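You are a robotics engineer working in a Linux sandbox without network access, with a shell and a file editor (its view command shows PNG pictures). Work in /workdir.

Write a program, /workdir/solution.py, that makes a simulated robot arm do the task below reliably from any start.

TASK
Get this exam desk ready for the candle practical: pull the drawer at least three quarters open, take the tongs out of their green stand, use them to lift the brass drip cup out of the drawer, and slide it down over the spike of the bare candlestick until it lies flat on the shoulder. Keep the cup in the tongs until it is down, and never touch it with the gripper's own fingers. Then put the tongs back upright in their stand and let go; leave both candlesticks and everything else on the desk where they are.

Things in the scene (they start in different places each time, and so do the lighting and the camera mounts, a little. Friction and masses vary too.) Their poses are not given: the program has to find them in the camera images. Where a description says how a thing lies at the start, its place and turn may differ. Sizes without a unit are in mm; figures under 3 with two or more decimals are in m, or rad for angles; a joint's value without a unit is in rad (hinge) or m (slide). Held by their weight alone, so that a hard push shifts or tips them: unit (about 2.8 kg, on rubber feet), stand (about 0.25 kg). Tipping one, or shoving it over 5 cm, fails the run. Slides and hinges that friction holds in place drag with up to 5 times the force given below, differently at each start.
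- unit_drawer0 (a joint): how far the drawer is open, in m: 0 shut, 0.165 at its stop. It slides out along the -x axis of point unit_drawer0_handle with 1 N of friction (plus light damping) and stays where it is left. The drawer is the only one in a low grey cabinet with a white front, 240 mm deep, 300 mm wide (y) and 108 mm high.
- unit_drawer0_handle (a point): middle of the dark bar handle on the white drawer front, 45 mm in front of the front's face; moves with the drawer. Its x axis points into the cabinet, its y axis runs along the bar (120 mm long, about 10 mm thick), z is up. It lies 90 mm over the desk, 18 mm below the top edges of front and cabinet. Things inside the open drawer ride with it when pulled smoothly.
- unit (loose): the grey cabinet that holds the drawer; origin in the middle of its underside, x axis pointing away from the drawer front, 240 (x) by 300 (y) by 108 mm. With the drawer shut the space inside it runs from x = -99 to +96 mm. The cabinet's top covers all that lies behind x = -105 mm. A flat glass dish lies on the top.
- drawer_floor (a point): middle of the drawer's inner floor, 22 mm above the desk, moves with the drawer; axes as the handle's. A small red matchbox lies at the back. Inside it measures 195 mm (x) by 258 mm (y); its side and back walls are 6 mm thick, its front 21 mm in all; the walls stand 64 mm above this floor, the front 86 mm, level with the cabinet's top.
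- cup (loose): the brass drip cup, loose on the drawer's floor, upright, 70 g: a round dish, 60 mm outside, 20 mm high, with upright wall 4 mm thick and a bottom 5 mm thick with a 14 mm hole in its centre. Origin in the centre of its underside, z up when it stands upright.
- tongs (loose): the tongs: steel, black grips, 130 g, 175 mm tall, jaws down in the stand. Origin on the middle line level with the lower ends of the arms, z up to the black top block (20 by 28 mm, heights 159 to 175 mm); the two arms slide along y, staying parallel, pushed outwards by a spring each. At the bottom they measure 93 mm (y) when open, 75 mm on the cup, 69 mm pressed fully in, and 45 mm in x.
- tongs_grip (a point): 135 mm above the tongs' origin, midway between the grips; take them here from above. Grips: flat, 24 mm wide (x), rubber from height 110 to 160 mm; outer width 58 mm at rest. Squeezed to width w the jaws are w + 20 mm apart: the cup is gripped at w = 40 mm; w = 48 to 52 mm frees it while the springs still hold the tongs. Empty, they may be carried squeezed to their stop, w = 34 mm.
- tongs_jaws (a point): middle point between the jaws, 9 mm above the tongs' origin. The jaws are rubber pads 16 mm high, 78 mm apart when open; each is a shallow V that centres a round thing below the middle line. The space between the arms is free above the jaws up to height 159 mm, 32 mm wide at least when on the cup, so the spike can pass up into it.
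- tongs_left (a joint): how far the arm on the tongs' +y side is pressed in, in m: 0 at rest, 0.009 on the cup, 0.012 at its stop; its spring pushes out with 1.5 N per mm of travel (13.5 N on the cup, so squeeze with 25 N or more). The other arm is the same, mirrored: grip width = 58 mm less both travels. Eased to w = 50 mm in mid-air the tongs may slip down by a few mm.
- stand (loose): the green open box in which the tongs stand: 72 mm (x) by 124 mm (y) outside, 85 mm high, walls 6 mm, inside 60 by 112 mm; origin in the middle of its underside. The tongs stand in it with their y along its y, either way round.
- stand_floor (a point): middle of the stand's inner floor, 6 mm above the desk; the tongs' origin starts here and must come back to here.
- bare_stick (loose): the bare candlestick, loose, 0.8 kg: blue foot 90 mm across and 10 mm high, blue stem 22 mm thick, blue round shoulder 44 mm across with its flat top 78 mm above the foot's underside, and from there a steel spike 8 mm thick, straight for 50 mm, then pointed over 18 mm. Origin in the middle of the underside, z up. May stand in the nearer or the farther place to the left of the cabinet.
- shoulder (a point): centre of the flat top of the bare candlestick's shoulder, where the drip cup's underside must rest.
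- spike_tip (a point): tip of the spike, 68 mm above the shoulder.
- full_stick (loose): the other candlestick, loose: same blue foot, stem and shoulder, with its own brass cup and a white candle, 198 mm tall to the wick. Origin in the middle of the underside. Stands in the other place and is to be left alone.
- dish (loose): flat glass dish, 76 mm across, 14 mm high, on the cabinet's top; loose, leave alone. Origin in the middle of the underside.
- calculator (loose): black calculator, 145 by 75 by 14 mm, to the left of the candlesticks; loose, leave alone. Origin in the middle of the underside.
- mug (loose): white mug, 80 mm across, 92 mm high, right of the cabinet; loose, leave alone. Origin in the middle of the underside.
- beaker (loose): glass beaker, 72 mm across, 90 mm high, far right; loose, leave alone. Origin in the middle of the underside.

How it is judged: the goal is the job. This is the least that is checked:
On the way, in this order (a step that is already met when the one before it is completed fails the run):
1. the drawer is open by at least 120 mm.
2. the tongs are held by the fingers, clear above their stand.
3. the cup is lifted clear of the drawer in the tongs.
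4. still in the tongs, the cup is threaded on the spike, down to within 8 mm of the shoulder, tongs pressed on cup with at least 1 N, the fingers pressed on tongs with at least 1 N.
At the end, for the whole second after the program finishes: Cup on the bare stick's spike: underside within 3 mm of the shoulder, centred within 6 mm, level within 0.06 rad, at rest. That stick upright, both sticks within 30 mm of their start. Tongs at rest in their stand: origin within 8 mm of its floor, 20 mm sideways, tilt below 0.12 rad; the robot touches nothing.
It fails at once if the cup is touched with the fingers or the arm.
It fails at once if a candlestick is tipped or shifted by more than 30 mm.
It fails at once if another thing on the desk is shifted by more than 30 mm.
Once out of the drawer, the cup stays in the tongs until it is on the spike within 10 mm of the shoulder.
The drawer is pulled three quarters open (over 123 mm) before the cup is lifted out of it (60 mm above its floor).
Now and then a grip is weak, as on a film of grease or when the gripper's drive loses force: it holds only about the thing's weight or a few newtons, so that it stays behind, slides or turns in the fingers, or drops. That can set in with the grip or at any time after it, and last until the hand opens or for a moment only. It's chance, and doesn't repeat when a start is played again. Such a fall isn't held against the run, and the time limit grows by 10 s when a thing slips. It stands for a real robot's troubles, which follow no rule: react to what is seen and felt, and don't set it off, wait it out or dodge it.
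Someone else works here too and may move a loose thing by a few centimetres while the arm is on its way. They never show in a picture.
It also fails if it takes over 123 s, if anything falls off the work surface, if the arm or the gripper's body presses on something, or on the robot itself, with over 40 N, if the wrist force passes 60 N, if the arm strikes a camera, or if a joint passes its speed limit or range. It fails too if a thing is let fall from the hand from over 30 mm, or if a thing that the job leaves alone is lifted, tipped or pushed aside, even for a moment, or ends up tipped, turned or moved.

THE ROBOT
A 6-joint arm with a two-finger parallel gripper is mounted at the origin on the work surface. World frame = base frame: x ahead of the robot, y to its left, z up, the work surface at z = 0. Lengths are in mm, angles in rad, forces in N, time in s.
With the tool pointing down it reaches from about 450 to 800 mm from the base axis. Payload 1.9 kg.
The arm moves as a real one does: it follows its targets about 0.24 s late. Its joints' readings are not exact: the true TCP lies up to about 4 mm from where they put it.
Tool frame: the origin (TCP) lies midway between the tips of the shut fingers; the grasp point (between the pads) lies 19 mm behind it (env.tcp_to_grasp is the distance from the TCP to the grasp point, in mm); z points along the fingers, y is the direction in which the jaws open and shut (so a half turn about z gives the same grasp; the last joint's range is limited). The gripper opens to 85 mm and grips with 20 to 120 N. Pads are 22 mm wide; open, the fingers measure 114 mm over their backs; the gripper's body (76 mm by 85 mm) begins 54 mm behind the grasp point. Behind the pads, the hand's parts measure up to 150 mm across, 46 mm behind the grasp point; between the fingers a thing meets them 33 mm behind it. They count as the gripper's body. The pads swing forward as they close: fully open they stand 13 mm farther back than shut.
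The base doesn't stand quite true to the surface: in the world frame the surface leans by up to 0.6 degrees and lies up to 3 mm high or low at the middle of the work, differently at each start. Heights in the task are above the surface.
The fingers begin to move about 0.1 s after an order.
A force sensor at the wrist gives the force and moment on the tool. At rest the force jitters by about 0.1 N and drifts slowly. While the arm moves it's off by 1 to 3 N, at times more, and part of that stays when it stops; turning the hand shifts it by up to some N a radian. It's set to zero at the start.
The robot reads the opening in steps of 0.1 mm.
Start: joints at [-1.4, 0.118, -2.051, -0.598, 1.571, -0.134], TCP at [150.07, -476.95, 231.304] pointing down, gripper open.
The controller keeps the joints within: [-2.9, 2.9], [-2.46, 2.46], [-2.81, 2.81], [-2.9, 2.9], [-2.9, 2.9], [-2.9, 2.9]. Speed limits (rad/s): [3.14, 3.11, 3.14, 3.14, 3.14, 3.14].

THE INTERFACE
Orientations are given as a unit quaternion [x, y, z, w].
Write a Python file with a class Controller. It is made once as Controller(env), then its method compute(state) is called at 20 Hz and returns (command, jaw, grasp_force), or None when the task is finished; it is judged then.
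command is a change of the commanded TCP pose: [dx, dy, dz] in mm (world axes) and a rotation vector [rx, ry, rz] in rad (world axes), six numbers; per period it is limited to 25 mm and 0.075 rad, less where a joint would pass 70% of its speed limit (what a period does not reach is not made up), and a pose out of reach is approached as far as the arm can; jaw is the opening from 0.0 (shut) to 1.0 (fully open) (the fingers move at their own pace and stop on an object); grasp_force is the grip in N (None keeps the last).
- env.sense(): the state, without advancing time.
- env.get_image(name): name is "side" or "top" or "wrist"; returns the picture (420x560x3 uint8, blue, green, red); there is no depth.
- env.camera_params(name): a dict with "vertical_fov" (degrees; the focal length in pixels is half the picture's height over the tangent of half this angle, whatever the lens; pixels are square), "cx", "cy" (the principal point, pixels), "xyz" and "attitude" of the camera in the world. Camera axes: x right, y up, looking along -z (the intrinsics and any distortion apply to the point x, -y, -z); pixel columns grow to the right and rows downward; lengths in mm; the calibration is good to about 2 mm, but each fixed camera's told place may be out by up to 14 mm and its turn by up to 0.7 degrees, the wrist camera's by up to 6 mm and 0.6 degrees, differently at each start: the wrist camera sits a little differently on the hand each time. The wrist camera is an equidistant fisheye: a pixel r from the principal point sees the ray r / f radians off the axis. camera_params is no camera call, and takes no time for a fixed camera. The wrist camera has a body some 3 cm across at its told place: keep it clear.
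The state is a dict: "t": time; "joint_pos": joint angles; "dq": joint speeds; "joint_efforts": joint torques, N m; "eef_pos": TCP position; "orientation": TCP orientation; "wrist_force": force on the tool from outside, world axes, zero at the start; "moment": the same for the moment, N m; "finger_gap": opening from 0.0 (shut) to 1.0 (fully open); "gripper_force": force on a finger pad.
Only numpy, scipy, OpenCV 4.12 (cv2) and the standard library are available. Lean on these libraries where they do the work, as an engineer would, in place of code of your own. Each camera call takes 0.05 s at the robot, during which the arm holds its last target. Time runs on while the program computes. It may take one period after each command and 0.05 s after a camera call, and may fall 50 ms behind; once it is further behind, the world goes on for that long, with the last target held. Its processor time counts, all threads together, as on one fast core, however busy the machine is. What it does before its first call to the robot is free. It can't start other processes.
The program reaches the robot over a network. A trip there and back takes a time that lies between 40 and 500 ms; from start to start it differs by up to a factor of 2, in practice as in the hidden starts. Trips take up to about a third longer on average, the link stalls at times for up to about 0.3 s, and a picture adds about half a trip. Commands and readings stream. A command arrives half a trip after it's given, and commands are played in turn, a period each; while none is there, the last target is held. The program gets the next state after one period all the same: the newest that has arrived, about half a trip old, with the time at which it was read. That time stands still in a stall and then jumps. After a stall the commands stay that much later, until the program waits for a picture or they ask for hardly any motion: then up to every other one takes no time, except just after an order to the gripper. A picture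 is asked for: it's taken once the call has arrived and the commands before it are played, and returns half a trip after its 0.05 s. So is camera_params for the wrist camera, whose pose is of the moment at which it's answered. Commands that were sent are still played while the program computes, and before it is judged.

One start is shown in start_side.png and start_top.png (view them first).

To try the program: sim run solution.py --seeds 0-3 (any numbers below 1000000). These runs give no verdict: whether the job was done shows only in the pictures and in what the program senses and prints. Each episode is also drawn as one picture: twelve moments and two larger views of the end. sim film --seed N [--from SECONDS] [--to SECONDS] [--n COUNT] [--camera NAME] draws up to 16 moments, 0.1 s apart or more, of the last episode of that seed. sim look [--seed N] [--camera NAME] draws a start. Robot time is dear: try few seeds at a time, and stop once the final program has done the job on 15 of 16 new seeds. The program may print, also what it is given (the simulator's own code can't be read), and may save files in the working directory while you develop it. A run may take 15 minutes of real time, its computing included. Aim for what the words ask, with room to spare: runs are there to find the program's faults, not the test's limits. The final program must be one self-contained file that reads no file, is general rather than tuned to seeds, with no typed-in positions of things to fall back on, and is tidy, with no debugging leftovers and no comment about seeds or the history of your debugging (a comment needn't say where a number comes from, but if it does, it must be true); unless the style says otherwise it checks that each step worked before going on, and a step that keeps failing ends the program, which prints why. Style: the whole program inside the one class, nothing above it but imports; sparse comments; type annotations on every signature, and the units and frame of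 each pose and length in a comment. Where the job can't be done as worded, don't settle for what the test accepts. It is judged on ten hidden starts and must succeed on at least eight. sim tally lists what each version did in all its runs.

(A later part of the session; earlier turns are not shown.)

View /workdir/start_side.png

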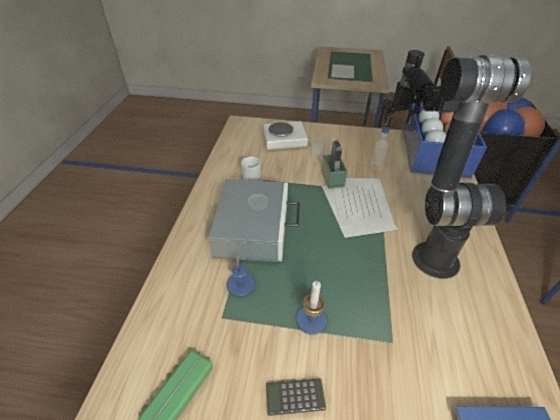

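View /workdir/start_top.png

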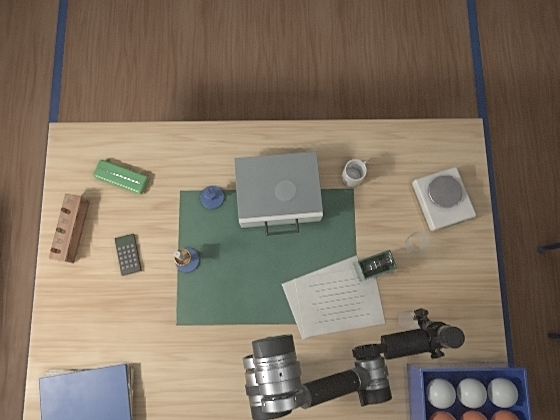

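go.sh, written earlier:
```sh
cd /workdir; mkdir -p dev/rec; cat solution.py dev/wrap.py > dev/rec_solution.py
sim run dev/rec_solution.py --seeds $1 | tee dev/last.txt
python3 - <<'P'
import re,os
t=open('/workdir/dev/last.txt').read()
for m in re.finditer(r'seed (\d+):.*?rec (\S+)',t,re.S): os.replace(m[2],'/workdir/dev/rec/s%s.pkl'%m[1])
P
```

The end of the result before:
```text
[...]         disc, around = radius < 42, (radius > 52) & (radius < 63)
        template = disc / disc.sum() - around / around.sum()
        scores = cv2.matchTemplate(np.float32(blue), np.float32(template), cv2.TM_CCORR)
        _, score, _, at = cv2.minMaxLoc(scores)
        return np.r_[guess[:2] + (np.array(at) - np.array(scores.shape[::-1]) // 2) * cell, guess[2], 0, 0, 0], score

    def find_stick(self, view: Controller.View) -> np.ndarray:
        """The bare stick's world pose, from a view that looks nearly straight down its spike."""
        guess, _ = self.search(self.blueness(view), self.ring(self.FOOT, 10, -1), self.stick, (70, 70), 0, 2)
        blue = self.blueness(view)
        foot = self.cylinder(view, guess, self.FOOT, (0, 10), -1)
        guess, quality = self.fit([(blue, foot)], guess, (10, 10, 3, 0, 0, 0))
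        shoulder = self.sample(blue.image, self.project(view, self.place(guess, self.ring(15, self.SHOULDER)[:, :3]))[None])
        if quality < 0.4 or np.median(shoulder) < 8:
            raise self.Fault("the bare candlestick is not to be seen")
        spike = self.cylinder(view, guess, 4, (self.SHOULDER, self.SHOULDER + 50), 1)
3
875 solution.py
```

```bash
cd /workdir && sed -n 1,450p solution.py
```

```bash
cd /workdir && sed -n 450,900p solution.py; sim tally; cat dev/go.sh
```

```text
from __future__ import annotations

from collections import deque
from contextlib import suppress
from itertools import product
from operator import itemgetter
from typing import Any, Callable, Generator, NamedTuple, Sequence

import cv2
import numpy as np
from scipy.optimize import least_squares
from scipy.spatial import ConvexHull
from scipy.spatial.transform import Rotation


class Controller:
    """Opens the drawer, carries the drip cup to the bare candlestick in the tongs, and stows them.

    Everywhere lengths are in mm, angles in rad, forces in N and times in s.
    World frame: the robot's base frame.
    Hand frame: origin at the TCP, x towards the wrist camera, z from the fingers to the wrist.
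    A pose is [x, y, z, roll, pitch, yaw], in the world frame unless its comment says otherwise.
    An edge model has rows [point, tangent, sign] in the thing's own frame; sign is +1 where the
    picture is brighter to the right of the tangent, -1 where it is darker, and 0 if unknown.
    """

    Order = tuple[np.ndarray, float, float]
    Steps = Generator[Order, None, Any]

    PERIOD = 0.05
    TRIES = 4
    HAND_FROM_TOOL = Rotation.from_euler("x", np.pi)

    # Finger openings, mm. The tongs are never driven onto their stop at 34.
    OPEN, AROUND_BAR, TONGS_FREE, TONGS_REST, EASED, CARRY, ON_CUP = 85.0, 28.0, 63.0, 58.0, 50.0, 37.0, 36.0
    BAR_FORCE, TONGS_FORCE = 20.0, 28.0

    TONGS_HEIGHT, GRIP_HEIGHT = 175.0, 135.0  # their top, and the TCP when they are taken, above their origin, mm
    TRAVEL_HEIGHT = 220.0  # world z of the tongs' origin that clears the candle, mm
    STAND_FLOOR, FOOT_TOP, SHOULDER, SPIKE_TIP = 6.0, 10.0, 78.0, 146.0  # above the thing's underside, mm
    FOOT = 44.6  # radius of a candlestick's foot as it shows in a picture, mm
    PULL, LEAST_PULL, ENOUGH_PULL = 153.0, 135.0, 128.0  # drawer travel, mm
    LEAST_REACH = 345.0  # from the base axis at the handle's height, mm

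    class Fault(Exception):
        """A step did not work; it may be tried again."""

    class Stuck(Exception):
        """The job cannot go on."""

    class View(NamedTuple):
        image: np.ndarray
        pos: np.ndarray  # camera centre in the world or hand frame, mm
        rot: np.ndarray  # camera axes as columns, in the same frame
        focal: float  # pixels
        centre: np.ndarray  # pixels
        fisheye: bool

    def __init__(self, env: Any) -> None:
        self.env = env
        self.build_models()
        self.state = env.sense()
        self.forces = deque(maxlen=16)  # latest wrist forces, world axes, N
        self.pos = np.array(self.state["eef_pos"], float)  # commanded TCP, world frame, mm
        self.rot = self.hand_rot(self.state)  # commanded hand frame in the world
        self.width, self.force = self.OPEN, self.BAR_FORCE
        self.camera = None  # wrist camera in the hand frame
        self.handle = self.stand = self.stick = None  # world poses
        self.cabinet = None  # world pose of the handle with the drawer shut
        self.resting = self.cup = None  # world poses at which the tongs and the cup were last seen or felt
        self.grip = None  # tongs' pose in the hand frame, less the pads' swing; None if not held
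        self.cup_offset = None  # cup's origin in the tongs' frame, mm; None if not held
        self.steps = self.job()

    def compute(self, state: dict) -> Controller.Order | None:
        self.state = state
        self.forces.append(np.asarray(state["wrist_force"]))
        self.feel()
        try:
            return next(self.steps, None)
        except self.Stuck as why:
            print(f"Giving up: {why}")
            return None

    def feel(self) -> None:
        """Notes where the held things last pressed on the fingers, in case they are lost."""
        below = np.r_[self.state["eef_pos"][:2], 0, 0, 0, self.hand_rot(self.state).as_euler("xyz")[2]]
        if self.grip is not None and self.state["gripper_force"] > 1:
            self.resting = below
        if self.cup_offset is not None and self.cup_felt() and not self.on_spike(self.cup):
            self.cup = np.r_[below[:2], self.cup[2:]]

    # ---------------------------------------------------------------- the job

    def job(self) -> Controller.Steps:
        for step in (self.survey, self.open_drawer, self.deliver_cup, self.stow_tongs):
            yield from self.attempt(step)
        print("Done: the cup lies on the shoulder and the tongs are in their stand.")

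    def attempt(self, step: Callable[[], Controller.Steps]) -> Controller.Steps:
        for _ in range(self.TRIES):
            try:
                return (yield from step())
            except self.Fault as fault:
                why = f"{step.__name__}: {fault}"
                print(f"{self.state['t']:.1f} s, {why}")
        raise self.Stuck(f"it keeps failing in {why}")

    def survey(self) -> Controller.Steps:
        yield from self.hold(0.05)
        self.calibrate_wrist()
        view = self.fixed_view("top")
        ahead = np.array([550.0, 0, 0, 0, 0, 0])  # middle of the arm's workspace
        unit, unit_score = self.search(view, self.unit_edges, ahead, (300, 400), 0.6, 6, 3)
        self.stick, stick_score = self.bare_foot(view, ahead, (330, 600))
        # The handle would pass for the stand's dark opening, so it is painted out.
        handle = self.place(unit, np.array([(-190, -90, 90), (-60, -90, 90), (-60, 90, 90), (-190, 90, 90)]))
        cv2.fillConvexPoly(view.image, np.int32(self.project(view, handle)), (128, 128, 128))
        self.stand, stand_score = self.search(view, self.stand_edges, ahead, (300, 600), np.pi / 2, 4, 3)
        if min(unit_score, stand_score, stick_score) < 0.45:
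            raise self.Fault("the top camera does not show the cabinet, the stand and the bare stick")
        self.handle = self.shifted(unit, (-165, 0, 90))
        self.resting = self.shifted(self.stand, (0, 0, self.STAND_FLOOR))

    def open_drawer(self) -> Controller.Steps:
        yield from self.inspect_drawer()
        if self.opening() < self.ENOUGH_PULL:
            yield from self.pull_drawer()
            yield from self.inspect_drawer()
        if self.opening() < self.ENOUGH_PULL:
            raise self.Fault(f"the drawer is only {self.opening():.0f} mm open")

    def inspect_drawer(self) -> Controller.Steps:
        yield from self.rise(150)
        self.width = self.OPEN
        eye = self.shifted(self.handle, (-5, 0, 125) if self.cabinet is None else (65, 0, 165))
        yield from self.move(eye[:3], self.upright(eye[5]))
        view = yield from self.look()
        self.handle = self.locate(view, self.handle_edges, self.handle, (170, 80), 0.12, "the handle")
        if self.cabinet is None:
            self.cabinet = self.handle
        else:
            self.cabinet = self.locate(view, self.cabinet_edges, self.cabinet, (50, 50), 0.08, "the cabinet")

    def pull_drawer(self) -> Controller.Steps:
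        # A little short of the bar, so that closing draws the drawer out and does not ram it.
        grasp = self.shifted(self.handle, (-3, 0, -11))
        travels = np.arange(self.LEAST_PULL, self.PULL + 1) - self.opening()
        radii = np.array([np.hypot(*self.shifted(grasp, (-travel, 0, 0))[:2]) for travel in travels])
        travel = travels[radii >= self.LEAST_REACH].max(initial=travels[0])
        self.width, self.force = self.AROUND_BAR, self.BAR_FORCE
        yield from self.move(grasp[:3] + (0, 0, 36), self.upright(grasp[5] - np.pi / 2), 150)
        seen, _ = self.search((yield from self.look()), self.handle_edges, self.handle, (60, 4), 0, 1.5)
        if abs(self.local(self.handle, seen[:3])[0]) > 7:
            if self.opening() < 1:
                self.cabinet = None
            raise self.Fault("the cabinet has been moved")
        if (yield from self.lower(36, 30, 6)):
            raise self.Fault("the fingers struck something on the way to the handle")
        yield from self.hold(0.3)
        yield from self.set_width(0, 60)
        try:
            if not 5 < self.gap() < 16:
                raise self.Fault("the fingers did not close on the handle")
            yield from self.move(self.shifted(grasp, (-travel, 0, 0))[:3], speed=60, guard=30)
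            self.handle = self.shifted(self.handle, (-travel, 0, 0))
            yield from self.hold(0.5)
        except self.Fault:
            yield from self.set_width(self.AROUND_BAR, 100)
            raise
        yield from self.set_width(self.AROUND_BAR, 100)

    def deliver_cup(self) -> Controller.Steps:
        if self.grip is None:
            yield from self.attempt(self.take_tongs)
        if self.cup_offset is None:
            yield from self.take_cup()
        if not self.on_spike(self.cup):
            yield from self.thread_cup()
        yield from self.seat_cup()

    def inspect_tongs(self) -> Controller.Steps:
        """With the hand empty: updates the pose of the standing tongs, and of the stand if they are in it."""
        in_stand = self.in_stand(self.resting)
        level = self.stand[2] + self.STAND_FLOOR if in_stand else self.support(self.resting, self.FOOT_TOP)
        expected = np.r_[self.resting[:2], level, 0, 0, self.resting[5]]
        yield from self.rise(level + 220)
        self.width = self.OPEN
        for _ in range(3):
            yield from self.move(self.shifted(expected, (-55, 0, 220))[:3], self.upright(expected[5]))
            view = yield from self.look()
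            if in_stand:
                self.stand = self.find_stand(view)
                tongs, score = self.find_tongs_in_stand(view)
            else:
                tongs, score = self.find_tongs(view, expected, 60, 0.6)
            if np.hypot(*((self.stand if in_stand else tongs) - expected)[:2]) < 25:
                break
            expected = np.r_[tongs[:2], level, 0, 0, tongs[5]]
        if score < 0.36:
            raise self.Fault("the tongs are not to be seen standing; they may have fallen over")
        self.resting = tongs

    def take_tongs(self) -> Controller.Steps:
        yield from self.inspect_tongs()
        tongs = self.resting
        base = self.shifted(self.stand, (0, 0, self.STAND_FLOOR)) if tongs[3:5].any() else tongs
        yield from self.move(self.shifted(tongs, (0, 0, self.GRIP_HEIGHT + 50))[:3], Rotation.from_euler("xyz", tongs[3:]), 120)
        seen, _ = self.find_tongs((yield from self.look()), tongs, 45, 0)
        if np.linalg.norm(seen - tongs) > 9:
            raise self.Fault("the tongs have been moved")
        yield from self.move(self.shifted(tongs, (0, 0, self.GRIP_HEIGHT))[:3], speed=55, guard=10)
        yield from self.hold(0.3)
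        self.force = self.TONGS_FORCE
        yield from self.set_width(self.TONGS_FREE, 200, 0.1)
        yield from self.set_width(self.TONGS_REST, 20, 0)
        self.grip = self.good_grip()
        yield from self.squeeze(self.CARRY)
        for lift, play in ((22, 7), (62, 3)):
            before = self.grip
            yield from self.carry(base[:3] + (0, 0, lift), base[5], 70)
            self.measure_grip((yield from self.look()))
            yield from self.let_go_if_slipped(base[2], before, play)
        if self.cup_felt():  # they had been left standing around the cup
            self.cup_offset = np.zeros(3)
            yield from self.squeeze(self.ON_CUP)

    def let_go_if_slipped(self, floor: float, before: np.ndarray, play: float) -> Controller.Steps:
        """Sets badly held tongs down on floor (world z, mm); they may be play (mm) from the grip before."""
        slid, turned = abs(self.grip[2] - before[2]) > play, abs(self.grip[4]) > 0.09
        sprung_open = self.gap() > max(self.width, 40) + 3
        # Rattling tongs let the cup creep out of the jaws.
        rattling = self.cup_offset is not None and np.diff(self.forces, axis=0).std(0).max() > 2
        if slid or turned or sprung_open or rattling:
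            yield from self.set_tongs_down(floor)
            raise self.Fault("the tongs are not held firmly")

    def take_cup(self) -> Controller.Steps:
        yield from self.spot_cup()
        on_spike = self.on_spike(self.cup)
        yaw = self.stick_yaw() if on_spike else self.clear_yaw()
        for _ in range(3):
            yield from self.carry(np.r_[self.cup[:2], self.tongs()[2]], yaw)
            yield from self.carry(self.cup[:3] + (0, 0, 30), yaw, 100)
            yield from self.squeeze(self.EASED)
            view = yield from self.look()
            self.measure_grip(view)
            expected, self.cup = self.cup, self.find_cup(view, self.cup, 50)
            if np.hypot(*(self.cup - expected)[:2]) < 8:
                break
        floor = self.support(self.cup, self.FOOT_TOP)
        yield from self.carry(np.r_[self.cup[:2], min(self.tongs()[2], self.cup[2] + 27)], yaw, 30)
        if not on_spike:
            yield from self.let_go_if_slipped(floor, self.good_grip(), 9)
        if (yield from self.lower(self.tongs()[2] - self.cup[2] - 7, 15, 3)):
            raise self.Fault("the jaws came down on the cup")
        if on_spike:
            yield from self.move(self.pos - (0, 0, 4.5))
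        else:
            if (yield from self.lower(18, 5, 2.5)):
                if self.tongs()[2] - self.cup[2] > 11:
                    raise self.Fault("the jaws came down on the cup")
                self.cup[2] = self.tongs()[2]
            yield from self.move(self.pos + (0, 0, self.cup[2] + 2.5 - self.tongs()[2]))
        yield from self.squeeze(self.ON_CUP)
        self.cup_offset = np.array([0, 0, -2.5])
        yield from self.move(self.pos + (0, 0, 7 if on_spike else 20), speed=50)
        view = yield from self.look()
        self.measure_grip(view)
        yield from self.let_go_if_slipped(floor, self.good_grip(), 9)
        self.measure_cup(view)

    def spot_cup(self) -> Controller.Steps:
        """Finds the cup from above: in the drawer, or near where it was last felt in the jaws."""
        in_drawer = self.shifted(self.handle, (140, 0, -68))
        expected = in_drawer if self.cup is None else np.r_[self.cup[:2], in_drawer[2:]]
        near_sticks = max(self.local(self.handle, point)[1] for point in (self.pos, expected[:3])) > 110
        height = self.TRAVEL_HEIGHT if near_sticks else in_drawer[2] + 113
        yield from self.rise_tongs(height)
        yield from self.squeeze(self.CARRY)
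        for back in (30, 100, -50):
            yield from self.carry(np.r_[self.shifted(expected, (-back, 0, 0))[:2], height], expected[5])
            view = yield from self.look()
            self.measure_grip(view)
            for level in (in_drawer[2], self.handle[2] - 90, self.handle[2] + 18, self.stick[2] + self.SHOULDER):
                with suppress(self.Fault):
                    cup = self.find_cup(view, np.r_[expected[:2], level, expected[3:]], 110 if self.cup is None else 180)
                    if abs(self.support(cup, self.SHOULDER) - level) < 1:
                        self.cup = cup
                        return
        raise self.Stuck("the cup is nowhere to be seen standing upright")

    def thread_cup(self) -> Controller.Steps:
        yaw = self.stick_yaw()
        yield from self.rise_tongs(self.TRAVEL_HEIGHT)
        for _ in range(3):
            under_camera = self.stick[:2] - self.upright(yaw).apply(self.camera.pos)[:2]
            yield from self.carry(np.r_[under_camera, self.TRAVEL_HEIGHT], yaw)
            view = yield from self.look()
            self.measure_grip(view)
            self.measure_cup(view)
            expected, self.stick = self.stick, self.find_stick(view)
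            if np.hypot(*(self.stick - expected)[:2]) < 12:
                break
        tip = self.place(self.stick, np.array([0, 0, self.SPIKE_TIP]))
        yield from self.carry(np.r_[tip[:2], self.TRAVEL_HEIGHT], yaw, 150, self.cup_offset)
        yield from self.carry(tip + (0, 0, 12), yaw, 100, self.cup_offset)
        view = yield from self.look()
        self.measure_grip(view)
        self.measure_cup(view)
        self.check_stick_unmoved(view)
        yield from self.carry(tip + (0, 0, 7), yaw, 30, self.cup_offset)
        if (yield from self.lower(23, 11, 4)):
            self.measure_grip((yield from self.look()))
            raise self.Fault("the cup caught on the spike's tip")
        yield from self.lower(45, 28, 6)
        self.cup = self.shifted(self.stick, (0, 0, self.SHOULDER))

    def seat_cup(self) -> Controller.Steps:
        seat = self.shifted(self.stick, (0, 0, self.SHOULDER))
        touched = yield from self.lower(20, 5, 3)
        view = yield from self.look()
        self.measure_grip(view)
        self.measure_cup(view)
        height = self.place(self.tongs(), self.cup_offset)[2] - seat[2]
        if height < -9:
            raise self.Stuck("the cup sinks too far: it must be upside down")
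        if height > (9 if touched else 2):
            raise self.Fault("the cup is not down on the shoulder")
        yield from self.squeeze(self.EASED)
        self.cup_offset = None
        yield from self.move(self.pos + (0, 0, 30), speed=45)
        yield from self.squeeze(self.CARRY, 0)
        self.cup = self.find_cup((yield from self.look()), seat, 20)
        if not self.on_spike(self.cup):
            raise self.Fault("the cup does not lie on the shoulder")

    def stow_tongs(self) -> Controller.Steps:
        if self.grip is None:
            yield from self.attempt(self.take_tongs)
        yield from self.rise_tongs(115)
        if np.hypot(*(self.pos - self.stand[:3])[:2]) > 80:
            yield from self.rise_tongs(self.TRAVEL_HEIGHT)
            yield from self.carry(np.r_[self.stand[:2], self.TRAVEL_HEIGHT], self.stand[5])
        for _ in range(3):
            yield from self.carry(self.stand[:3] + (0, 0, 115), self.stand[5], 130)
            view = yield from self.look()
            self.measure_grip(view)
            expected, self.stand = self.stand, self.find_stand(view)
            if np.hypot(*(self.stand - expected)[:2]) < 5:
                break
        yield from self.carry(self.stand[:3] + (0, 0, 92), self.stand[5], 60)
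        if (yield from self.lower(16, 16, 3)):
            raise self.Fault("the tongs struck the stand's rim")
        yield from self.set_tongs_down(self.stand[2] + self.STAND_FLOOR)
        yield from self.inspect_tongs()
        if np.hypot(*(self.resting - self.stand)[:2]) > 15 or self.resting[3:5].any():
            raise self.Fault("the tongs do not stand straight")

    def set_tongs_down(self, floor: float) -> Controller.Steps:
        """Lowers the tongs onto a floor at this world z (mm) and opens the fingers."""
        if (yield from self.lower(self.tongs()[2] - floor - 6, 40, 4)) or (yield from self.lower(15, 6, 2.5)):
            if self.tongs()[2] - floor > 12:
                self.measure_grip((yield from self.look()))
            if self.tongs()[2] - floor > 12:
                raise self.Fault("the tongs caught on something on their way down")
        yield from self.hold(0.3)
        self.resting = np.r_[self.tongs()[:2], floor, 0, 0, self.tongs()[5]]
        self.cup_offset = None
        yield from self.squeeze(self.TONGS_REST, 0)
        yield from self.set_width(self.TONGS_FREE, 20, 0)
        yield from self.set_width(self.OPEN, 100)
        self.grip = None

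    # ---------------------------------------------------------------- the layout

    def opening(self) -> float:
        """How far the drawer is open, mm."""
        return self.local(self.handle, self.cabinet[:3])[0]

    def in_stand(self, tongs: np.ndarray) -> bool:
        """Whether tongs at this world pose are in or right above the stand."""
        return np.hypot(*(tongs - self.stand)[:2]) < 45

    def on_spike(self, cup: np.ndarray) -> bool:
        """Whether a cup at this world pose lies on the bare stick's shoulder."""
        return np.linalg.norm(self.local(self.stick, cup[:3]) - (0, 0, self.SHOULDER)) < 7

    def support(self, pose: np.ndarray, on_stick: float) -> float:
        """World z (mm) of what a thing at this world pose stands on; on_stick is its height (mm) on the bare stick."""
        x, y, _ = self.local(self.handle, pose[:3])
        if np.hypot(*(pose - self.stick)[:2]) < 20:
            return self.stick[2] + on_stick
        if abs(y) > 150 or not 45 < x < 285 + self.opening():
            return self.handle[2] - 90
        return self.handle[2] + (18 if x > 60 + self.opening() else -68)

    def stick_yaw(self) -> float:
        """The world yaw that turns the tongs' narrow side to the cabinet beside the stick."""
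        return self.handle[5] + np.pi / 2

    def clear_yaw(self) -> float:
        """The world yaw nearest to the drawer's at which the eased tongs on the cup clear the drawer's walls."""
        # Footprint in the tongs' frame, mm.
        corners = np.array([(x * a, y * b, 0) for x, y in ((12, 43), (23, 34)) for a in (1, -1) for b in (1, -1)])
        clearances = {}
        for turn in (0, 0.4, -0.4, 0.8, -0.8, 1.2, -1.2, np.pi / 2):
            x, y, _ = self.local(self.handle, self.place(np.r_[self.cup[:5], self.handle[5] + turn], corners)).T
            inside = min(x.min() - 66, 60 + self.opening() - x.max(), 129 - np.abs(y).max())
            outside = np.maximum(-5 - x, np.abs(y) - 150).min()
            clearances[turn] = min(max(inside, outside), 6)
        return self.handle[5] + max(clearances, key=clearances.get)

    # ---------------------------------------------------------------- motion

    def order(self, pos: np.ndarray, rot: Rotation) -> Controller.Order:
        """pos: TCP in the world frame, mm; rot: the hand frame in the world."""
        change = np.r_[pos - self.pos, (rot * self.rot.inv()).as_rotvec()]
        self.pos, self.rot = pos, rot
        return change, self.width / self.OPEN, self.force

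    def hold(self, duration: float) -> Controller.Steps:
        for _ in range(round(duration / self.PERIOD)):
            yield self.order(self.pos, self.rot)

    def move(self, pos: np.ndarray, rot: Rotation | None = None, speed: float = 250, guard: float = np.inf) -> Controller.Steps:
        """Eases the TCP to pos (world frame, mm) at a mean speed in mm/s; guard: most change of force, N."""
        start, start_rot, rest_force = self.pos, self.rot, self.mean_force(4)
        turn = np.zeros(3) if rot is None else (rot * start_rot.inv()).as_rotvec()
        distance, angle = np.linalg.norm(pos - start), np.linalg.norm(turn)
        swept = np.arctan2(pos[1], pos[0]) - np.arctan2(start[1], start[0])
        if distance < 0.2 and angle < 0.002:
            return
        duration = max(distance / speed, np.sqrt(distance / 250), angle / 0.85, abs(turn[2] - swept) / 1.1)
        for phase in np.linspace(0, np.pi, int(duration / self.PERIOD) + 3)[1:]:
            share = (1 - np.cos(phase)) / 2
            yield self.order(start + share * (pos - start), Rotation.from_rotvec(share * turn) * start_rot)
            if np.linalg.norm(self.forces[-1] - rest_force) > guard:
                yield from self.move(np.array(self.state["eef_pos"]))
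                raise self.Fault("the hand met an unexpected force")

    def lower(self, depth: float, speed: float, limit: float) -> Controller.Steps:
        """Goes down by depth (mm) at speed (mm/s); stays at the contact and returns True if pushed up by limit (N)."""
        rest_force = self.mean_force(4)[2]
        count = int(np.ceil(depth / speed / self.PERIOD))
        for _ in range(count):
            yield self.order(self.pos - (0, 0, depth / count), self.rot)
            if self.mean_force(2)[2] - rest_force > limit:
                yield self.order(np.r_[self.pos[:2], min(self.state["eef_pos"][2] + 0.3, self.pos[2] + 20)], self.rot)
                return True
```

```text
                return True
        return False

    def rise(self, height: float) -> Controller.Steps:
        """Straight up until the TCP is at least at this world z, mm."""
        yield from self.move(np.r_[self.pos[:2], max(self.pos[2], height)], speed=170)

    def rise_tongs(self, height: float) -> Controller.Steps:
        """Straight up until the tongs' origin is at least at this world z, mm."""
        yield from self.rise(self.pos[2] + height - self.tongs()[2])

    def carry(self, target: np.ndarray, yaw: float, speed: float = 250, point: Sequence[float] = (0, 0, 0)) -> Controller.Steps:
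        """Holds the tongs upright at a world yaw with their point (tongs' frame, mm) at target (world frame, mm)."""
        held = self.held_pose(self.width)
        rot = self.upright(yaw) * Rotation.from_euler("xyz", held[3:]).inv()
        yield from self.move(target - rot.apply(self.place(held, np.array(point))), rot, speed)

    def set_width(self, width: float, speed: float, wait: float = 0.5, follow: bool = False) -> Controller.Steps:
        """Ramps the opening to width (mm) at speed (mm/s); follow keeps the pads' height as they swing."""
        while self.width != width:
            before = self.width
            self.width = float(np.clip(width, before - speed * self.PERIOD, before + speed * self.PERIOD))
            yield self.order(self.pos + (0, 0, follow * (self.swing(before) - self.swing(self.width))), self.rot)
        yield from self.hold(wait)

    def squeeze(self, width: float, wait: float = 0.4) -> Controller.Steps:
        if width != self.width:
            yield from self.set_width(width, 20, wait, True)

    @classmethod
    def swing(cls, width: float) -> float:
        """How far the pads stand behind their shut place at this opening, mm."""
        return 13 * (width / cls.OPEN) ** 2.7

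    def gap(self) -> float:
        """The measured opening, mm."""
        return self.state["finger_gap"] * self.OPEN

    def mean_force(self, count: int) -> np.ndarray:
        """Of the latest count readings: world axes, N."""
        return np.mean(list(self.forces)[-count:], axis=0)

    def cup_felt(self) -> bool:
        """Whether the fingers press harder than the tongs' springs alone allow."""
        return self.state["gripper_force"] > 21 and self.gap() < 43

    def good_grip(self) -> np.ndarray:
        """The grip (hand frame) of tongs that have not slipped."""
        return np.array([0, 0, -self.GRIP_HEIGHT - self.swing(self.TONGS_REST), 0, 0, 0])

    def held_pose(self, width: float) -> np.ndarray:
        """The tongs' pose in the hand frame at this opening (mm)."""
        return self.grip + (0, 0, self.swing(width), 0, 0, 0)

    def tongs(self) -> np.ndarray:
        """The held tongs' world pose at the commanded hand pose."""
        held = self.held_pose(self.width)
        return np.r_[self.pos + self.rot.apply(held[:3]), (self.rot * Rotation.from_euler("xyz", held[3:])).as_euler("xyz")]

    # ---------------------------------------------------------------- finding things

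    def look(self) -> Controller.Steps:
        """Returns a wrist view in the world frame, taken once the arm has come to rest."""
        yield from self.hold(0.45)
        for _ in range(3):
            image = self.env.get_image("wrist")
            self.state = self.env.sense()
            if np.abs(self.state["dq"]).max() < 0.03 or np.linalg.norm(self.state["eef_pos"] - self.pos) < 1.5:
                break
            yield from self.hold(0.2)
        pos, rot = np.array(self.state["eef_pos"]), self.hand_rot(self.state)
        if np.linalg.norm(pos - self.pos) > 4 or (rot * self.rot.inv()).magnitude() > 0.02:
            self.pos, self.rot = pos, rot  # the controller dropped part of a command
        return self.camera._replace(image=self.smooth(image), pos=pos + rot.apply(self.camera.pos),
                                    rot=rot.as_matrix() @ self.camera.rot)

    def fixed_view(self, name: str) -> Controller.View:
        """A view in the world frame with the camera where it is told to be."""
        told, image = self.env.camera_params(name), self.env.get_image(name)
        focal = len(image) / 2 / np.tan(np.radians(told["vertical_fov"]) / 2)
        return self.View(self.smooth(image), np.array(told["xyz"]), Rotation.from_quat(told["attitude"]).as_matrix(),
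                         focal, np.array([told["cx"], told["cy"]]), name == "wrist")

    def calibrate_wrist(self) -> None:
        """Corrects the wrist camera's place on the hand by where it sees the open pads."""
        view = self.fixed_view("wrist")
        state = self.env.sense()
        rot = self.hand_rot(state).as_matrix()
        view = view._replace(image=cv2.morphologyEx(view.image, cv2.MORPH_CLOSE, np.ones((5, 5))),
                             pos=(view.pos - state["eef_pos"]) @ rot, rot=rot.T @ view.rot)
        guess, _ = self.search(view, self.pad_edges, np.zeros(6), (10, 10), 0, 0.7, 15)
        pads, quality = self.fit([(view, self.pad_edges)], guess, (5, 5, 5, 0, 0, 0.002), (9, 4, 2))
        if quality < 0.5:
            raise self.Fault("the wrist camera does not show the finger pads")
        self.camera = view._replace(pos=self.local(pads, view.pos), rot=self.upright(-pads[5]).as_matrix() @ view.rot)

    def locate(self, view: Controller.View, edges: np.ndarray, guess: np.ndarray, reach: tuple[float, float],
               turn: float, name: str) -> np.ndarray:
        """The world pose of an upright thing within reach (world x and y, mm) and turn of guess."""
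        pose, _ = self.search(view, edges, guess, reach, turn, 2)
        pose, _ = self.search(view, edges, pose, (9, 9), min(turn, 0.04), 1, 3)
        pose, quality = self.fit([(view, edges)], pose, (10, 10, 3, 0, 0, 0.05))
        if quality < 0.4:
            raise self.Fault(f"{name} is not to be seen")
        return pose

    def find_stand(self, view: Controller.View) -> np.ndarray:
        """The stand's world pose. Its edges also match one wall's thickness aside, where the rim is less even."""
        rough = self.locate(view, self.stand_edges, self.stand, (80, 80), 0.35, "the stand")
        best, best_score = rough, -1.0
        for shift in ((0, 0, 0), (6, 0, 0), (-6, 0, 0), (0, 6, 0), (0, -6, 0)):
            pose, quality = self.fit([(view, self.stand_edges)], self.shifted(rough, shift), (10, 10, 1, 0, 0, 0.02), (3, 2))
            rim = self.sample(view.image, self.project(view, self.place(pose, self.stand_rim))[None])[0]
            evenness = np.mean(np.abs(rim / (np.median(rim, axis=0) + 1) - 1).max(1) < 0.12)
            if quality + evenness > best_score:
                best, best_score = pose, quality + evenness
        return best

    def find_tongs(self, view: Controller.View, guess: np.ndarray, reach: float, turn: float) -> tuple[np.ndarray, float]:
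        """World pose and score of tongs that lean like guess, by their top within reach (mm) and turn of it."""
        top, edges = self.shifted(guess, (0, 0, self.TONGS_HEIGHT)), self.tongs_top_edges
        sideways, sigma = self.local(top, view.pos)[1], (3, 3, 0, 0, 0, turn / 20)
        if abs(sideways) > 60:  # a grip's face is in sight
            side, sigma = int(np.sign(sideways)), (5, 5, 5, 0.08, 0.02, 0.02)
            corners = [(x, side * 29, z) for x, z in ((12, -15), (12, -65), (-12, -65), (-12, -15), (12, -15))]
            edges = np.vstack([edges, self.line(corners[::side], 0, 1.5), self.line(corners[3:][::side], 1, 0.7)])
        top, score = self.search(view, edges, top, (reach, reach), turn, 0.7)
        top, _ = self.fit([(view, edges)], top, sigma, (6, 3, 2))
        return self.shifted(top, (0, 0, -self.TONGS_HEIGHT)), score

    def find_tongs_in_stand(self, view: Controller.View) -> tuple[np.ndarray, float]:
        """World pose and score of the tongs: upright, or else leaning on a wall of the stand."""
        seat = self.shifted(self.stand, (0, 0, self.STAND_FLOOR))
        found = [self.find_tongs(view, seat, 12, 0)]
        if found[0][1] < 0.43:
            # From smaller leans than these they fall back upright.
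            leans = [*product(np.arange(0.36, 0.7, 0.04), (-0.08, 0, 0.08)), *product([0], np.arange(0.14, 0.4, 0.06))]
            for roll, pitch in np.vstack([leans, np.negative(leans)]):
                raised = 46 * abs(np.sin(roll)) + 20 * abs(np.sin(pitch))  # they stand on a corner, mm
                found.append(self.find_tongs(view, seat + (0, 0, raised, roll, pitch, 0), 11, 0))
        return max(found, key=itemgetter(1))

    def find_cup(self, view: Controller.View, guess: np.ndarray, reach: float) -> np.ndarray:
        """The world pose of the upright cup at the height of guess, within reach of it (mm)."""
        pose, _ = self.search(view, self.cup_edges, guess, (reach, reach), 0, 1.2)
        pose, quality = self.fit([(view, self.cup_edges)], pose, (5, 5, 0, 0, 0, 0), (3, 2))
        if quality < 0.45:
            raise self.Fault("the cup is not to be seen")
        return pose

    def bare_foot(self, view: Controller.View, guess: np.ndarray, reach: tuple[float, float]) -> tuple[np.ndarray, float]:
        """The world pose and score of the fullest blue disc of a foot's size; a cup and candle hide part of one."""
        cell, half = 3.0, 21  # mm, cells
        blue = self.rectify(self.blueness(view), guess[:2], np.add(reach, half * cell), guess[2] + 15, cell) > 12
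        radius = np.hypot(*np.mgrid[-half:half + 1, -half:half + 1]) * cell
        disc, around = radius < 42, (radius > 52) & (radius < 63)
        template = disc / disc.sum() - around / around.sum()
        scores = cv2.matchTemplate(np.float32(blue), np.float32(template), cv2.TM_CCORR)
        _, score, _, at = cv2.minMaxLoc(scores)
        return np.r_[guess[:2] + (np.array(at) - np.array(scores.shape[::-1]) // 2) * cell, guess[2], 0, 0, 0], score

    def find_stick(self, view: Controller.View) -> np.ndarray:
        """The bare stick's world pose, from a view that looks nearly straight down its spike."""
        guess, _ = self.search(self.blueness(view), self.ring(self.FOOT, 10, -1), self.stick, (70, 70), 0, 2)
        blue = self.blueness(view)
        foot = self.cylinder(view, guess, self.FOOT, (0, 10), -1)
        guess, quality = self.fit([(blue, foot)], guess, (10, 10, 3, 0, 0, 0))
        shoulder = self.sample(blue.image, self.project(view, self.place(guess, self.ring(15, self.SHOULDER)[:, :3]))[None])
        if quality < 0.4 or np.median(shoulder) < 8:
            raise self.Fault("the bare candlestick is not to be seen")
        spike = self.cylinder(view, guess, 4, (self.SHOULDER, self.SHOULDER + 50), 1)
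        return self.fit([(blue, foot), (blue, spike), (view, self.ring(22, self.SHOULDER))], guess, (5, 5, 3, 0.01, 0.01, 0), (3, 2))[0]

    def check_stick_unmoved(self, view: Controller.View) -> None:
        foot = self.cylinder(view, self.stick, self.FOOT, (0, 10), -1)
        towards_camera = self.local(self.stick, view.pos)[:2]
        foot = foot[foot[:, :2] @ towards_camera > 18 * np.linalg.norm(towards_camera)]
        pose, quality = self.fit([(self.blueness(view), foot)], self.stick, (5, 5, 0, 0, 0, 0))
        if quality < 0.4 or np.linalg.norm(pose - self.stick) > 3:
            raise self.Fault("the candlestick has been moved")

    def measure_grip(self, view: Controller.View) -> None:
        """Updates how the tongs sit between the pads: they can slide, and turn about y."""
        if self.state["gripper_force"] < 1:
            self.grip = self.cup_offset = None
            raise self.Fault("the tongs are no longer in the fingers")
        view, width = self.camera._replace(image=view.image), self.gap()
        if self.cup_felt():
            width += 0.9  # the fingers flex under the full grip
        edges, sigma = self.held_tongs_edges(view, width), (3, 2, 4, 0.008, 0.03, 0)
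        pose, quality = self.fit([(view, edges)], self.held_pose(width), sigma)
        if quality < 0.85:
            unslipped = self.good_grip() + (0, 0, self.swing(width), 0, 0, 0)
            others = [self.fit([(view, edges)], guess, sigma) for guess in (unslipped, *self.slipped_poses(view, edges))]
            other, other_quality = max(others, key=itemgetter(1))
            if other_quality > quality + 0.1:
                pose, quality = other, other_quality
        if quality < 0.35:
            raise self.Fault("the tongs cannot be made out in the fingers")
        self.grip = pose - (0, 0, self.swing(width), 0, 0, 0)

    def slipped_poses(self, view: Controller.View, edges: np.ndarray) -> list[np.ndarray]:
        """The best matching pose (hand frame) in each of four bands of how far the tongs may have slid."""
        pivot = np.array([0, 0, self.GRIP_HEIGHT + 15])  # tongs' frame, mm
        shifts = np.array([(x, 0, z) for z in np.arange(-26, 28, 1.5) for x in np.arange(-6, 6.1, 1.5)])  # hand frame, mm
        grey = cv2.GaussianBlur(view.image.mean(2), (0, 0), 1)
        slope = np.dstack([cv2.Sobel(grey, -1, *order, scale=1 / 8) for order in ((1, 0), (0, 1))])
        slope /= np.sqrt((slope ** 2).sum(2, keepdims=True) + 25)
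        poses, scores = [], []
        for pitch in np.arange(-0.3, 0.31, 0.015):
            x, _, z = Rotation.from_euler("y", pitch).apply(-pivot)
            pose = np.array([x, self.grip[1], z, self.grip[3], pitch, 0])
            _, normal = self.edge_pixels(view, edges, pose)
            points = self.place(pose, edges[:, :3]) + shifts[:, None]
            pixels = self.project(view, points.reshape(-1, 3)).reshape(len(shifts), -1, 2)
            scores.append((self.sample(slope, pixels) * normal * edges[:, 6:]).sum((1, 2)))
            poses.append(pose + np.pad(shifts, ((0, 0), (0, 3))))
        poses, scores = np.stack(poses, 1).reshape(4, -1, 6), np.stack(scores, 1).reshape(4, -1)
        return list(poses[range(4), scores.argmax(1)])

    def measure_cup(self, view: Controller.View) -> None:
        """Updates the cup's place in the jaws."""
        view, held = self.camera._replace(image=view.image), self.held_pose(self.gap())
        guess, _ = self.search(view, self.cup_edges, self.shifted(held, self.cup_offset), (8, 5), 0, 1)
        pose, quality = self.fit([(view, self.cup_edges)], guess, (3, 3, 0, 0, 0, 0), (3, 2))
        if quality < 0.35 or not self.cup_felt():
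            self.cup_offset = None
            raise self.Fault("the cup is not in the jaws")
        self.cup_offset = self.local(held, pose[:3])

    # ---------------------------------------------------------------- edge models, mm

    def build_models(self) -> None:
        # Hand frame: the outline of the fully open pads.
        self.pad_edges = np.vstack([
            self.line([(10, 49, 14.8), (10, 44, 14.8)], -1, 0.7), self.line([(10, -44, 14.8), (10, -49, 14.8)], -1, 0.7),
            self.line([(7, 42.5, 14.8), (-9, 42.5, 14.8)], -1, 1.5), self.line([(-9, -42.5, 14.8), (7, -42.5, 14.8)], -1, 1.5),
            self.line([(-10, 42.5, 18), (-10, 42.5, 32)], -1, 2), self.line([(-10, -42.5, 32), (-10, -42.5, 18)], -1, 2)])
        # Unit frame: its top with the drawer shut.
        self.unit_edges = np.vstack([self.box((-120, 120), (-150, 150), 108, 0, 6),
                                     self.line([(-105, -150, 108), (-105, 150, 108)], -1, 6)])
        # Handle frame: the bar, its posts and the top of the drawer's front.
        self.handle_edges = np.vstack([
            self.line([(25, 60, 0), (-5, 60, 0), (-5, -60, 0), (25, -60, 0)], 1, 8),
            self.line([(25, -50, 0), (5, -50, 0), (5, 50, 0), (25, 50, 0)], 1, 8),
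            self.line([(45, 145, 18), (45, -145, 18)], -1, 5), self.line([(59.5, -145, 18), (59.5, 145, 18)], -1, 10),
            self.line([(47, -147.4, 18), (58, -147.4, 18)], -1, 0.7), self.line([(58, 147.4, 18), (47, 147.4, 18)], -1, 0.7)])
        # The handle's frame with the drawer shut: the near end of the cabinet's top.
        self.cabinet_edges = self.line([(140, 150, 18), (60, 150, 18), (60, -150, 18), (140, -150, 18)], 0, 4)
        # Each in the thing's own frame.
        self.stand_edges = np.vstack([self.box((-30, 30), (-56, 56), 85, 1), self.box((-36, 36), (-62, 62), 85, 0, 6)])
        self.stand_rim = self.box((-33, 33), (-59, 59), 85, 0)[:, :3]
        self.cup_edges = np.vstack([self.ring(30, 20), self.ring(26, 20), self.ring(7, 5, 0, 30)])
        # The tongs' axes with the origin at their top: the block and the two arms' ends.
        self.tongs_top_edges = np.vstack([self.box((-10, 10), (-14, 14), 0, 0, 1.5), self.box((-12, 12), (25, 28), 0, 0, 1.5),
                                          self.box((-12, 12), (-28, -25), 0, 0, 1.5)])

    def held_tongs_edges(self, view: Controller.View, width: float) -> np.ndarray:
        """Tongs' frame: the top block, the rubber grips and the jaw pads in sight, squeezed to width (mm)."""
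        half, pose = width / 2, self.held_pose(width)
        parts = [self.line([(9, -11, 160), (9, 11, 160)], 1, 0.5), self.line([(-8.3, 11, 175), (-8.3, -11, 175)], 1, 0.7)]
        for side in (1, -1):
            parts.append(self.line([(12, side * (half + 0.3), 112), (12, side * (half + 0.3), 132)][::side], 1, 2))
            parts.append(self.line([(12, side * (half - 1), 112), (12, side * (half - 1), 158)][::-side], 1, 2.5))
        for front, side in ((1, 1), (1, -1), (-1, -1)):
            pad = [(front * x, side * (half + y), z) for x, y in ((6, 11.2), (19.8, 4.8), (21, 7.5), (7.2, 13.9)) for z in (1, 17)]
            parts.append(self.outline(view, pose, np.array(pad), 1, 2))
        return np.vstack(parts)

    @staticmethod
    def line(corners: Sequence[Sequence[float]], sign: int = 0, step: float = 3.0) -> np.ndarray:
        corners, rows = np.asarray(corners, float), []
        for a, b in zip(corners[:-1], corners[1:]):
            length = np.linalg.norm(b - a)
            count = max(1, round(length / step))
            rows += [[*(a + (b - a) * (i + 0.5) / count), *((b - a) / length), sign] for i in range(count)]
        return np.array(rows)

    @classmethod
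    def box(cls, x: tuple[float, float], y: tuple[float, float], z: float, sign: int, step: float = 3.0) -> np.ndarray:
        return cls.line([(x[i], y[j], z) for i, j in ((0, 0), (1, 0), (1, 1), (0, 1), (0, 0))], sign, step)

    @staticmethod
    def ring(radius: float, z: float, sign: int = 0, count: int = 60) -> np.ndarray:
        angle = np.linspace(0, 2 * np.pi, count, endpoint=False)
        cos, sin, one = np.cos(angle), np.sin(angle), np.ones(count)
        return np.c_[radius * cos, radius * sin, z * one, -sin, cos, 0 * one, sign * one]

    @classmethod
    def outline(cls, view: Controller.View, pose: np.ndarray, points: np.ndarray, sign: int, step: float) -> np.ndarray:
        """The silhouette of a convex body whose pose is in the view's frame; sign is +1 if it is the darker."""
        hull = ConvexHull(cls.project(view, cls.place(pose, points))).vertices[::-1]
        return cls.line(points[np.r_[hull, hull[0]]], sign, step)

    @classmethod
    def cylinder(cls, view: Controller.View, pose: np.ndarray, radius: float, heights: tuple[float, float], sign: int) -> np.ndarray:
        return cls.outline(view, pose, np.vstack([cls.ring(radius, z, 0, 48)[:, :3] for z in heights]), sign, 10)

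    # ---------------------------------------------------------------- matching models to pictures

    @classmethod
    def search(cls, view: Controller.View, edges: np.ndarray, guess: np.ndarray, reach: tuple[float, float],
               turn: float, cell: float, soft: float = 6.0) -> tuple[np.ndarray, float]:
        """Best pose (view's frame) and score within reach (x and y, mm) and turn of guess, on a grid of cell mm."""

        def on_level(points: np.ndarray) -> np.ndarray:
            ray = points - view.pos
            return view.pos[:2] + ray[:, :2] * (level - view.pos[2]) / ray[:, 2:] - guess[:2]

        level = guess[2] + np.median(edges[:, 2])
        size = np.hypot(*on_level(cls.place(guess, edges[:, :3])).T).max()
        half = int(size / cell) + 3
        flat = cv2.GaussianBlur(cls.rectify(view, guess[:2], np.add(reach, half * cell), level, cell), (0, 0), 0.8)
        gx, gy = (np.atleast_3d(cv2.Sobel(flat, -1, *order, scale=1 / 8)) for order in ((1, 0), (0, 1)))
        power = (gx ** 2 + gy ** 2).mean(2) + soft ** 2
        field = np.dstack([gx.mean(2) / np.sqrt(power), gy.mean(2) / np.sqrt(power),
                           (gx ** 2 - gy ** 2).mean(2) / power, (2 * gx * gy).mean(2) / power])
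        sign, unsigned = edges[:, 6], edges[:, 6] == 0
        best, best_score = guess, -np.inf
        for yaw in guess[5] + np.linspace(-turn, turn, 2 * int(np.ceil(turn * size / cell / 2)) + 1):
            pose = np.r_[guess[:5], yaw]
            at, onward = (on_level(cls.place(pose, edges[:, :3] + step * edges[:, 3:6])) for step in (0, 1))
            normal = np.arctan2(*(onward - at).T[::-1]) - np.pi / 2
            col, row = np.clip(np.rint(at / cell).astype(int) + half, 0, 2 * half).T
            template = np.zeros((2 * half + 1, 2 * half + 1, 4), np.float32)
            np.add.at(template, (row, col), np.c_[sign * np.cos(normal), sign * np.sin(normal),
                                                  unsigned * np.cos(2 * normal), unsigned * np.sin(2 * normal)])
            scores = cv2.matchTemplate(field, template / len(edges), cv2.TM_CCORR)
            _, score, _, peak = cv2.minMaxLoc(scores)
            if score > best_score:
                pose[:2] += (np.array(peak) - np.array(scores.shape[::-1]) // 2) * cell
                best, best_score = pose, score
        return best, best_score

    @classmethod
    def fit(cls, sights: list[tuple[Controller.View, np.ndarray]], guess: np.ndarray, sigma: Sequence[float],
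            reaches: Sequence[float] = (4, 2.5, 2)) -> tuple[np.ndarray, float]:
        """Refines a pose (views' frame) known to within sigma; also returns the share of edge points matched."""
        free = np.diag(sigma)[np.array(sigma) > 0]

        def misfit(change: np.ndarray) -> np.ndarray:
            return np.concatenate([((cls.project(view, cls.place(guess + change @ free, points)) - at) * normal).sum(1)
                                   for view, points, at, normal in matches])

        def cost(change: np.ndarray) -> np.ndarray:
            return np.r_[np.arcsinh(misfit(change) / 0.6), change]

        best = np.zeros(len(free))
        for reach in reaches:
            matches = [(view, *cls.match(view, edges, guess + best @ free, reach)) for view, edges in sights]
            best = least_squares(cost, best, loss="soft_l1", max_nfev=8, xtol=1e-3).x
        return guess + best @ free, (np.abs(misfit(best)) < 0.9).sum() / sum(len(edges) for _, edges in sights)

    @classmethod
    def match(cls, view: Controller.View, edges: np.ndarray, pose: np.ndarray, reach: float) -> tuple[np.ndarray, ...]:
        """The model points with a picture edge within reach (pixels) across them, its pixels and its normals."""
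        at, normal = cls.edge_pixels(view, edges, pose)
        steps = np.arange(-reach - 1, reach + 1.1, 0.5)
        profile = np.atleast_3d(cls.sample(view.image, at[:, None] + steps[:, None] * normal[:, None]))
        slope = profile[:, 2:] - profile[:, :-2]
        strength = np.where(edges[:, 6:] == 0, np.sqrt((slope ** 2).mean(2)), edges[:, 6:] * slope.mean(2))
        left, mid, right, steps = strength[:, :-2], strength[:, 1:-1], strength[:, 2:], steps[2:-2]
        peaks = mid * ((mid >= left) & (mid > right)) * np.exp(-0.5 * (steps / reach) ** 2)
        pick = np.arange(len(at)), peaks.argmax(1)
        shift = steps[pick[1]] + 0.25 * (right - left)[pick] / np.maximum((2 * mid - left - right)[pick], 1e-6)
        good = (peaks[pick] > 2.5) & ((at > 3) & (at < np.array(view.image.shape[1::-1]) - 4)).all(1)
        return edges[good, :3], (at + shift[:, None] * normal)[good], normal[good]

    @classmethod
    def edge_pixels(cls, view: Controller.View, edges: np.ndarray, pose: np.ndarray) -> tuple[np.ndarray, np.ndarray]:
        at, onward = (cls.project(view, cls.place(pose, edges[:, :3] + step * edges[:, 3:6])) for step in (0, 1))
        return at, (onward - at)[:, ::-1] * (-1, 1) / (np.linalg.norm(onward - at, axis=1, keepdims=True) + 1e-9)

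    @classmethod
    def rectify(cls, view: Controller.View, middle: np.ndarray, reach: np.ndarray, level: float, cell: float) -> np.ndarray:
        """The picture laid on the plane z = level around middle (view's frame, mm); columns run along x."""
        cols, rows = np.rint(reach / cell).astype(int)
        y, x = np.mgrid[-rows:rows + 1, -cols:cols + 1] * cell
        points = np.c_[x.ravel() + middle[0], y.ravel() + middle[1], np.full(x.size, level)]
        return cls.sample(view.image, cls.project(view, points).reshape(*x.shape, 2))

    @staticmethod
    def project(view: Controller.View, points: np.ndarray) -> np.ndarray:
        """Pixels of points given in the view's frame, mm."""
        ray = (points - view.pos) @ view.rot * (1, -1, -1)
        off_axis = np.hypot(ray[:, 0], ray[:, 1]) + 1e-9
        scale = np.arctan2(off_axis, ray[:, 2]) / off_axis if view.fisheye else 1 / ray[:, 2]
        return view.centre + view.focal * scale[:, None] * ray[:, :2]

    @staticmethod
    def sample(image: np.ndarray, pixels: np.ndarray) -> np.ndarray:
        return cv2.remap(image, np.float32(pixels), None, cv2.INTER_LINEAR, borderMode=cv2.BORDER_REPLICATE)

    @staticmethod
    def smooth(image: np.ndarray) -> np.ndarray:
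        return cv2.GaussianBlur(np.float32(image), (0, 0), 0.7)

    @staticmethod
    def blueness(view: Controller.View) -> Controller.View:
        return view._replace(image=np.maximum(view.image[..., 0] - view.image[..., 1:].max(2), -10))

    # ---------------------------------------------------------------- poses

    @staticmethod
    def place(pose: np.ndarray, points: np.ndarray) -> np.ndarray:
        """Takes points (mm) from a thing's own frame to the frame its pose is given in."""
        return Rotation.from_euler("xyz", pose[3:]).apply(points) + pose[:3]

    @staticmethod
    def local(pose: np.ndarray, points: np.ndarray) -> np.ndarray:
        """The inverse of place."""
        return Rotation.from_euler("xyz", pose[3:]).apply(points - pose[:3], inverse=True)

    @classmethod
    def shifted(cls, pose: np.ndarray, offset: Sequence[float]) -> np.ndarray:
        """The pose moved by an offset in its own frame, mm."""
        return np.r_[cls.place(pose, np.array(offset, float)), pose[3:]]

    @staticmethod
    def upright(yaw: float) -> Rotation:
        return Rotation.from_euler("z", yaw)

    @classmethod
    def hand_rot(cls, state: dict) -> Rotation:
        """The hand frame in the world, as read."""
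        return Rotation.from_quat(state["orientation"]) * cls.HAND_FROM_TOOL
versions 1-9: 31 runs
version 10, dev/inj_4.py: 1 runs, on seeds 4; peak wrist force 18 N, highest fall 96 mm, largest shift of a thing to be left alone 154 mm
version 11, dev/inj_1.py: 1 runs, on seeds 1; peak wrist force 18 N, highest fall 0 mm, largest shift of a thing to be left alone 155 mm
version 12, dev/inj_3.py: 1 runs, on seeds 3; peak wrist force 20 N, highest fall 10 mm, largest shift of a thing to be left alone 143 mm
version 13, dev/inj_2.py: 1 runs, on seeds 2; peak wrist force 15 N, highest fall 76 mm, largest shift of a thing to be left alone 155 mm
version 14, dev/inj_2.py: 1 runs, on seeds 2; peak wrist force 15 N, highest fall 32 mm, largest shift of a thing to be left alone 155 mm
version 15, dev/inj_3.py: 1 runs, on seeds 3; peak wrist force 18 N, highest fall 17 mm, largest shift of a thing to be left alone 144 mm
version 16, dev/inj_1.py: 1 runs, on seeds 1; peak wrist force 18 N, highest fall 1 mm, largest shift of a thing to be left alone 155 mm
version 17, dev/inj_2.py: 1 runs, on seeds 2; peak wrist force 15 N, highest fall 42 mm, largest shift of a thing to be left alone 155 mm
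version 18, dev/inj_6.py: 1 runs, on seeds 6; peak wrist force 19 N, highest fall 35 mm, largest shift of a thing to be left alone 155 mm
version 19, dev/inj_5.py: 1 runs, on seeds 5; peak wrist force 20 N, highest fall 24 mm, largest shift of a thing to be left alone 155 mm
version 20, dev/inj_6.py: 1 runs, on seeds 6; peak wrist force 19 N, highest fall 35 mm, largest shift of a thing to be left alone 155 mm
version 21, dev/inj_2.py: 1 runs, on seeds 2; peak wrist force 16 N, highest fall 152 mm, largest shift of a thing to be left alone 155 mm
The program as it stands hasn't run.
cd /workdir; mkdir -p dev/rec; cat solution.py dev/wrap.py > dev/rec_solution.py
sim run dev/rec_solution.py --seeds $1 | tee dev/last.txt
python3 - <<'P'
import re,os
t=open('/workdir/dev/last.txt').read()
for m in re.finditer(r'seed (\d+):.*?rec (\S+)',t,re.S): os.replace(m[2],'/workdir/dev/rec/s%s.pkl'%m[1])
P
```

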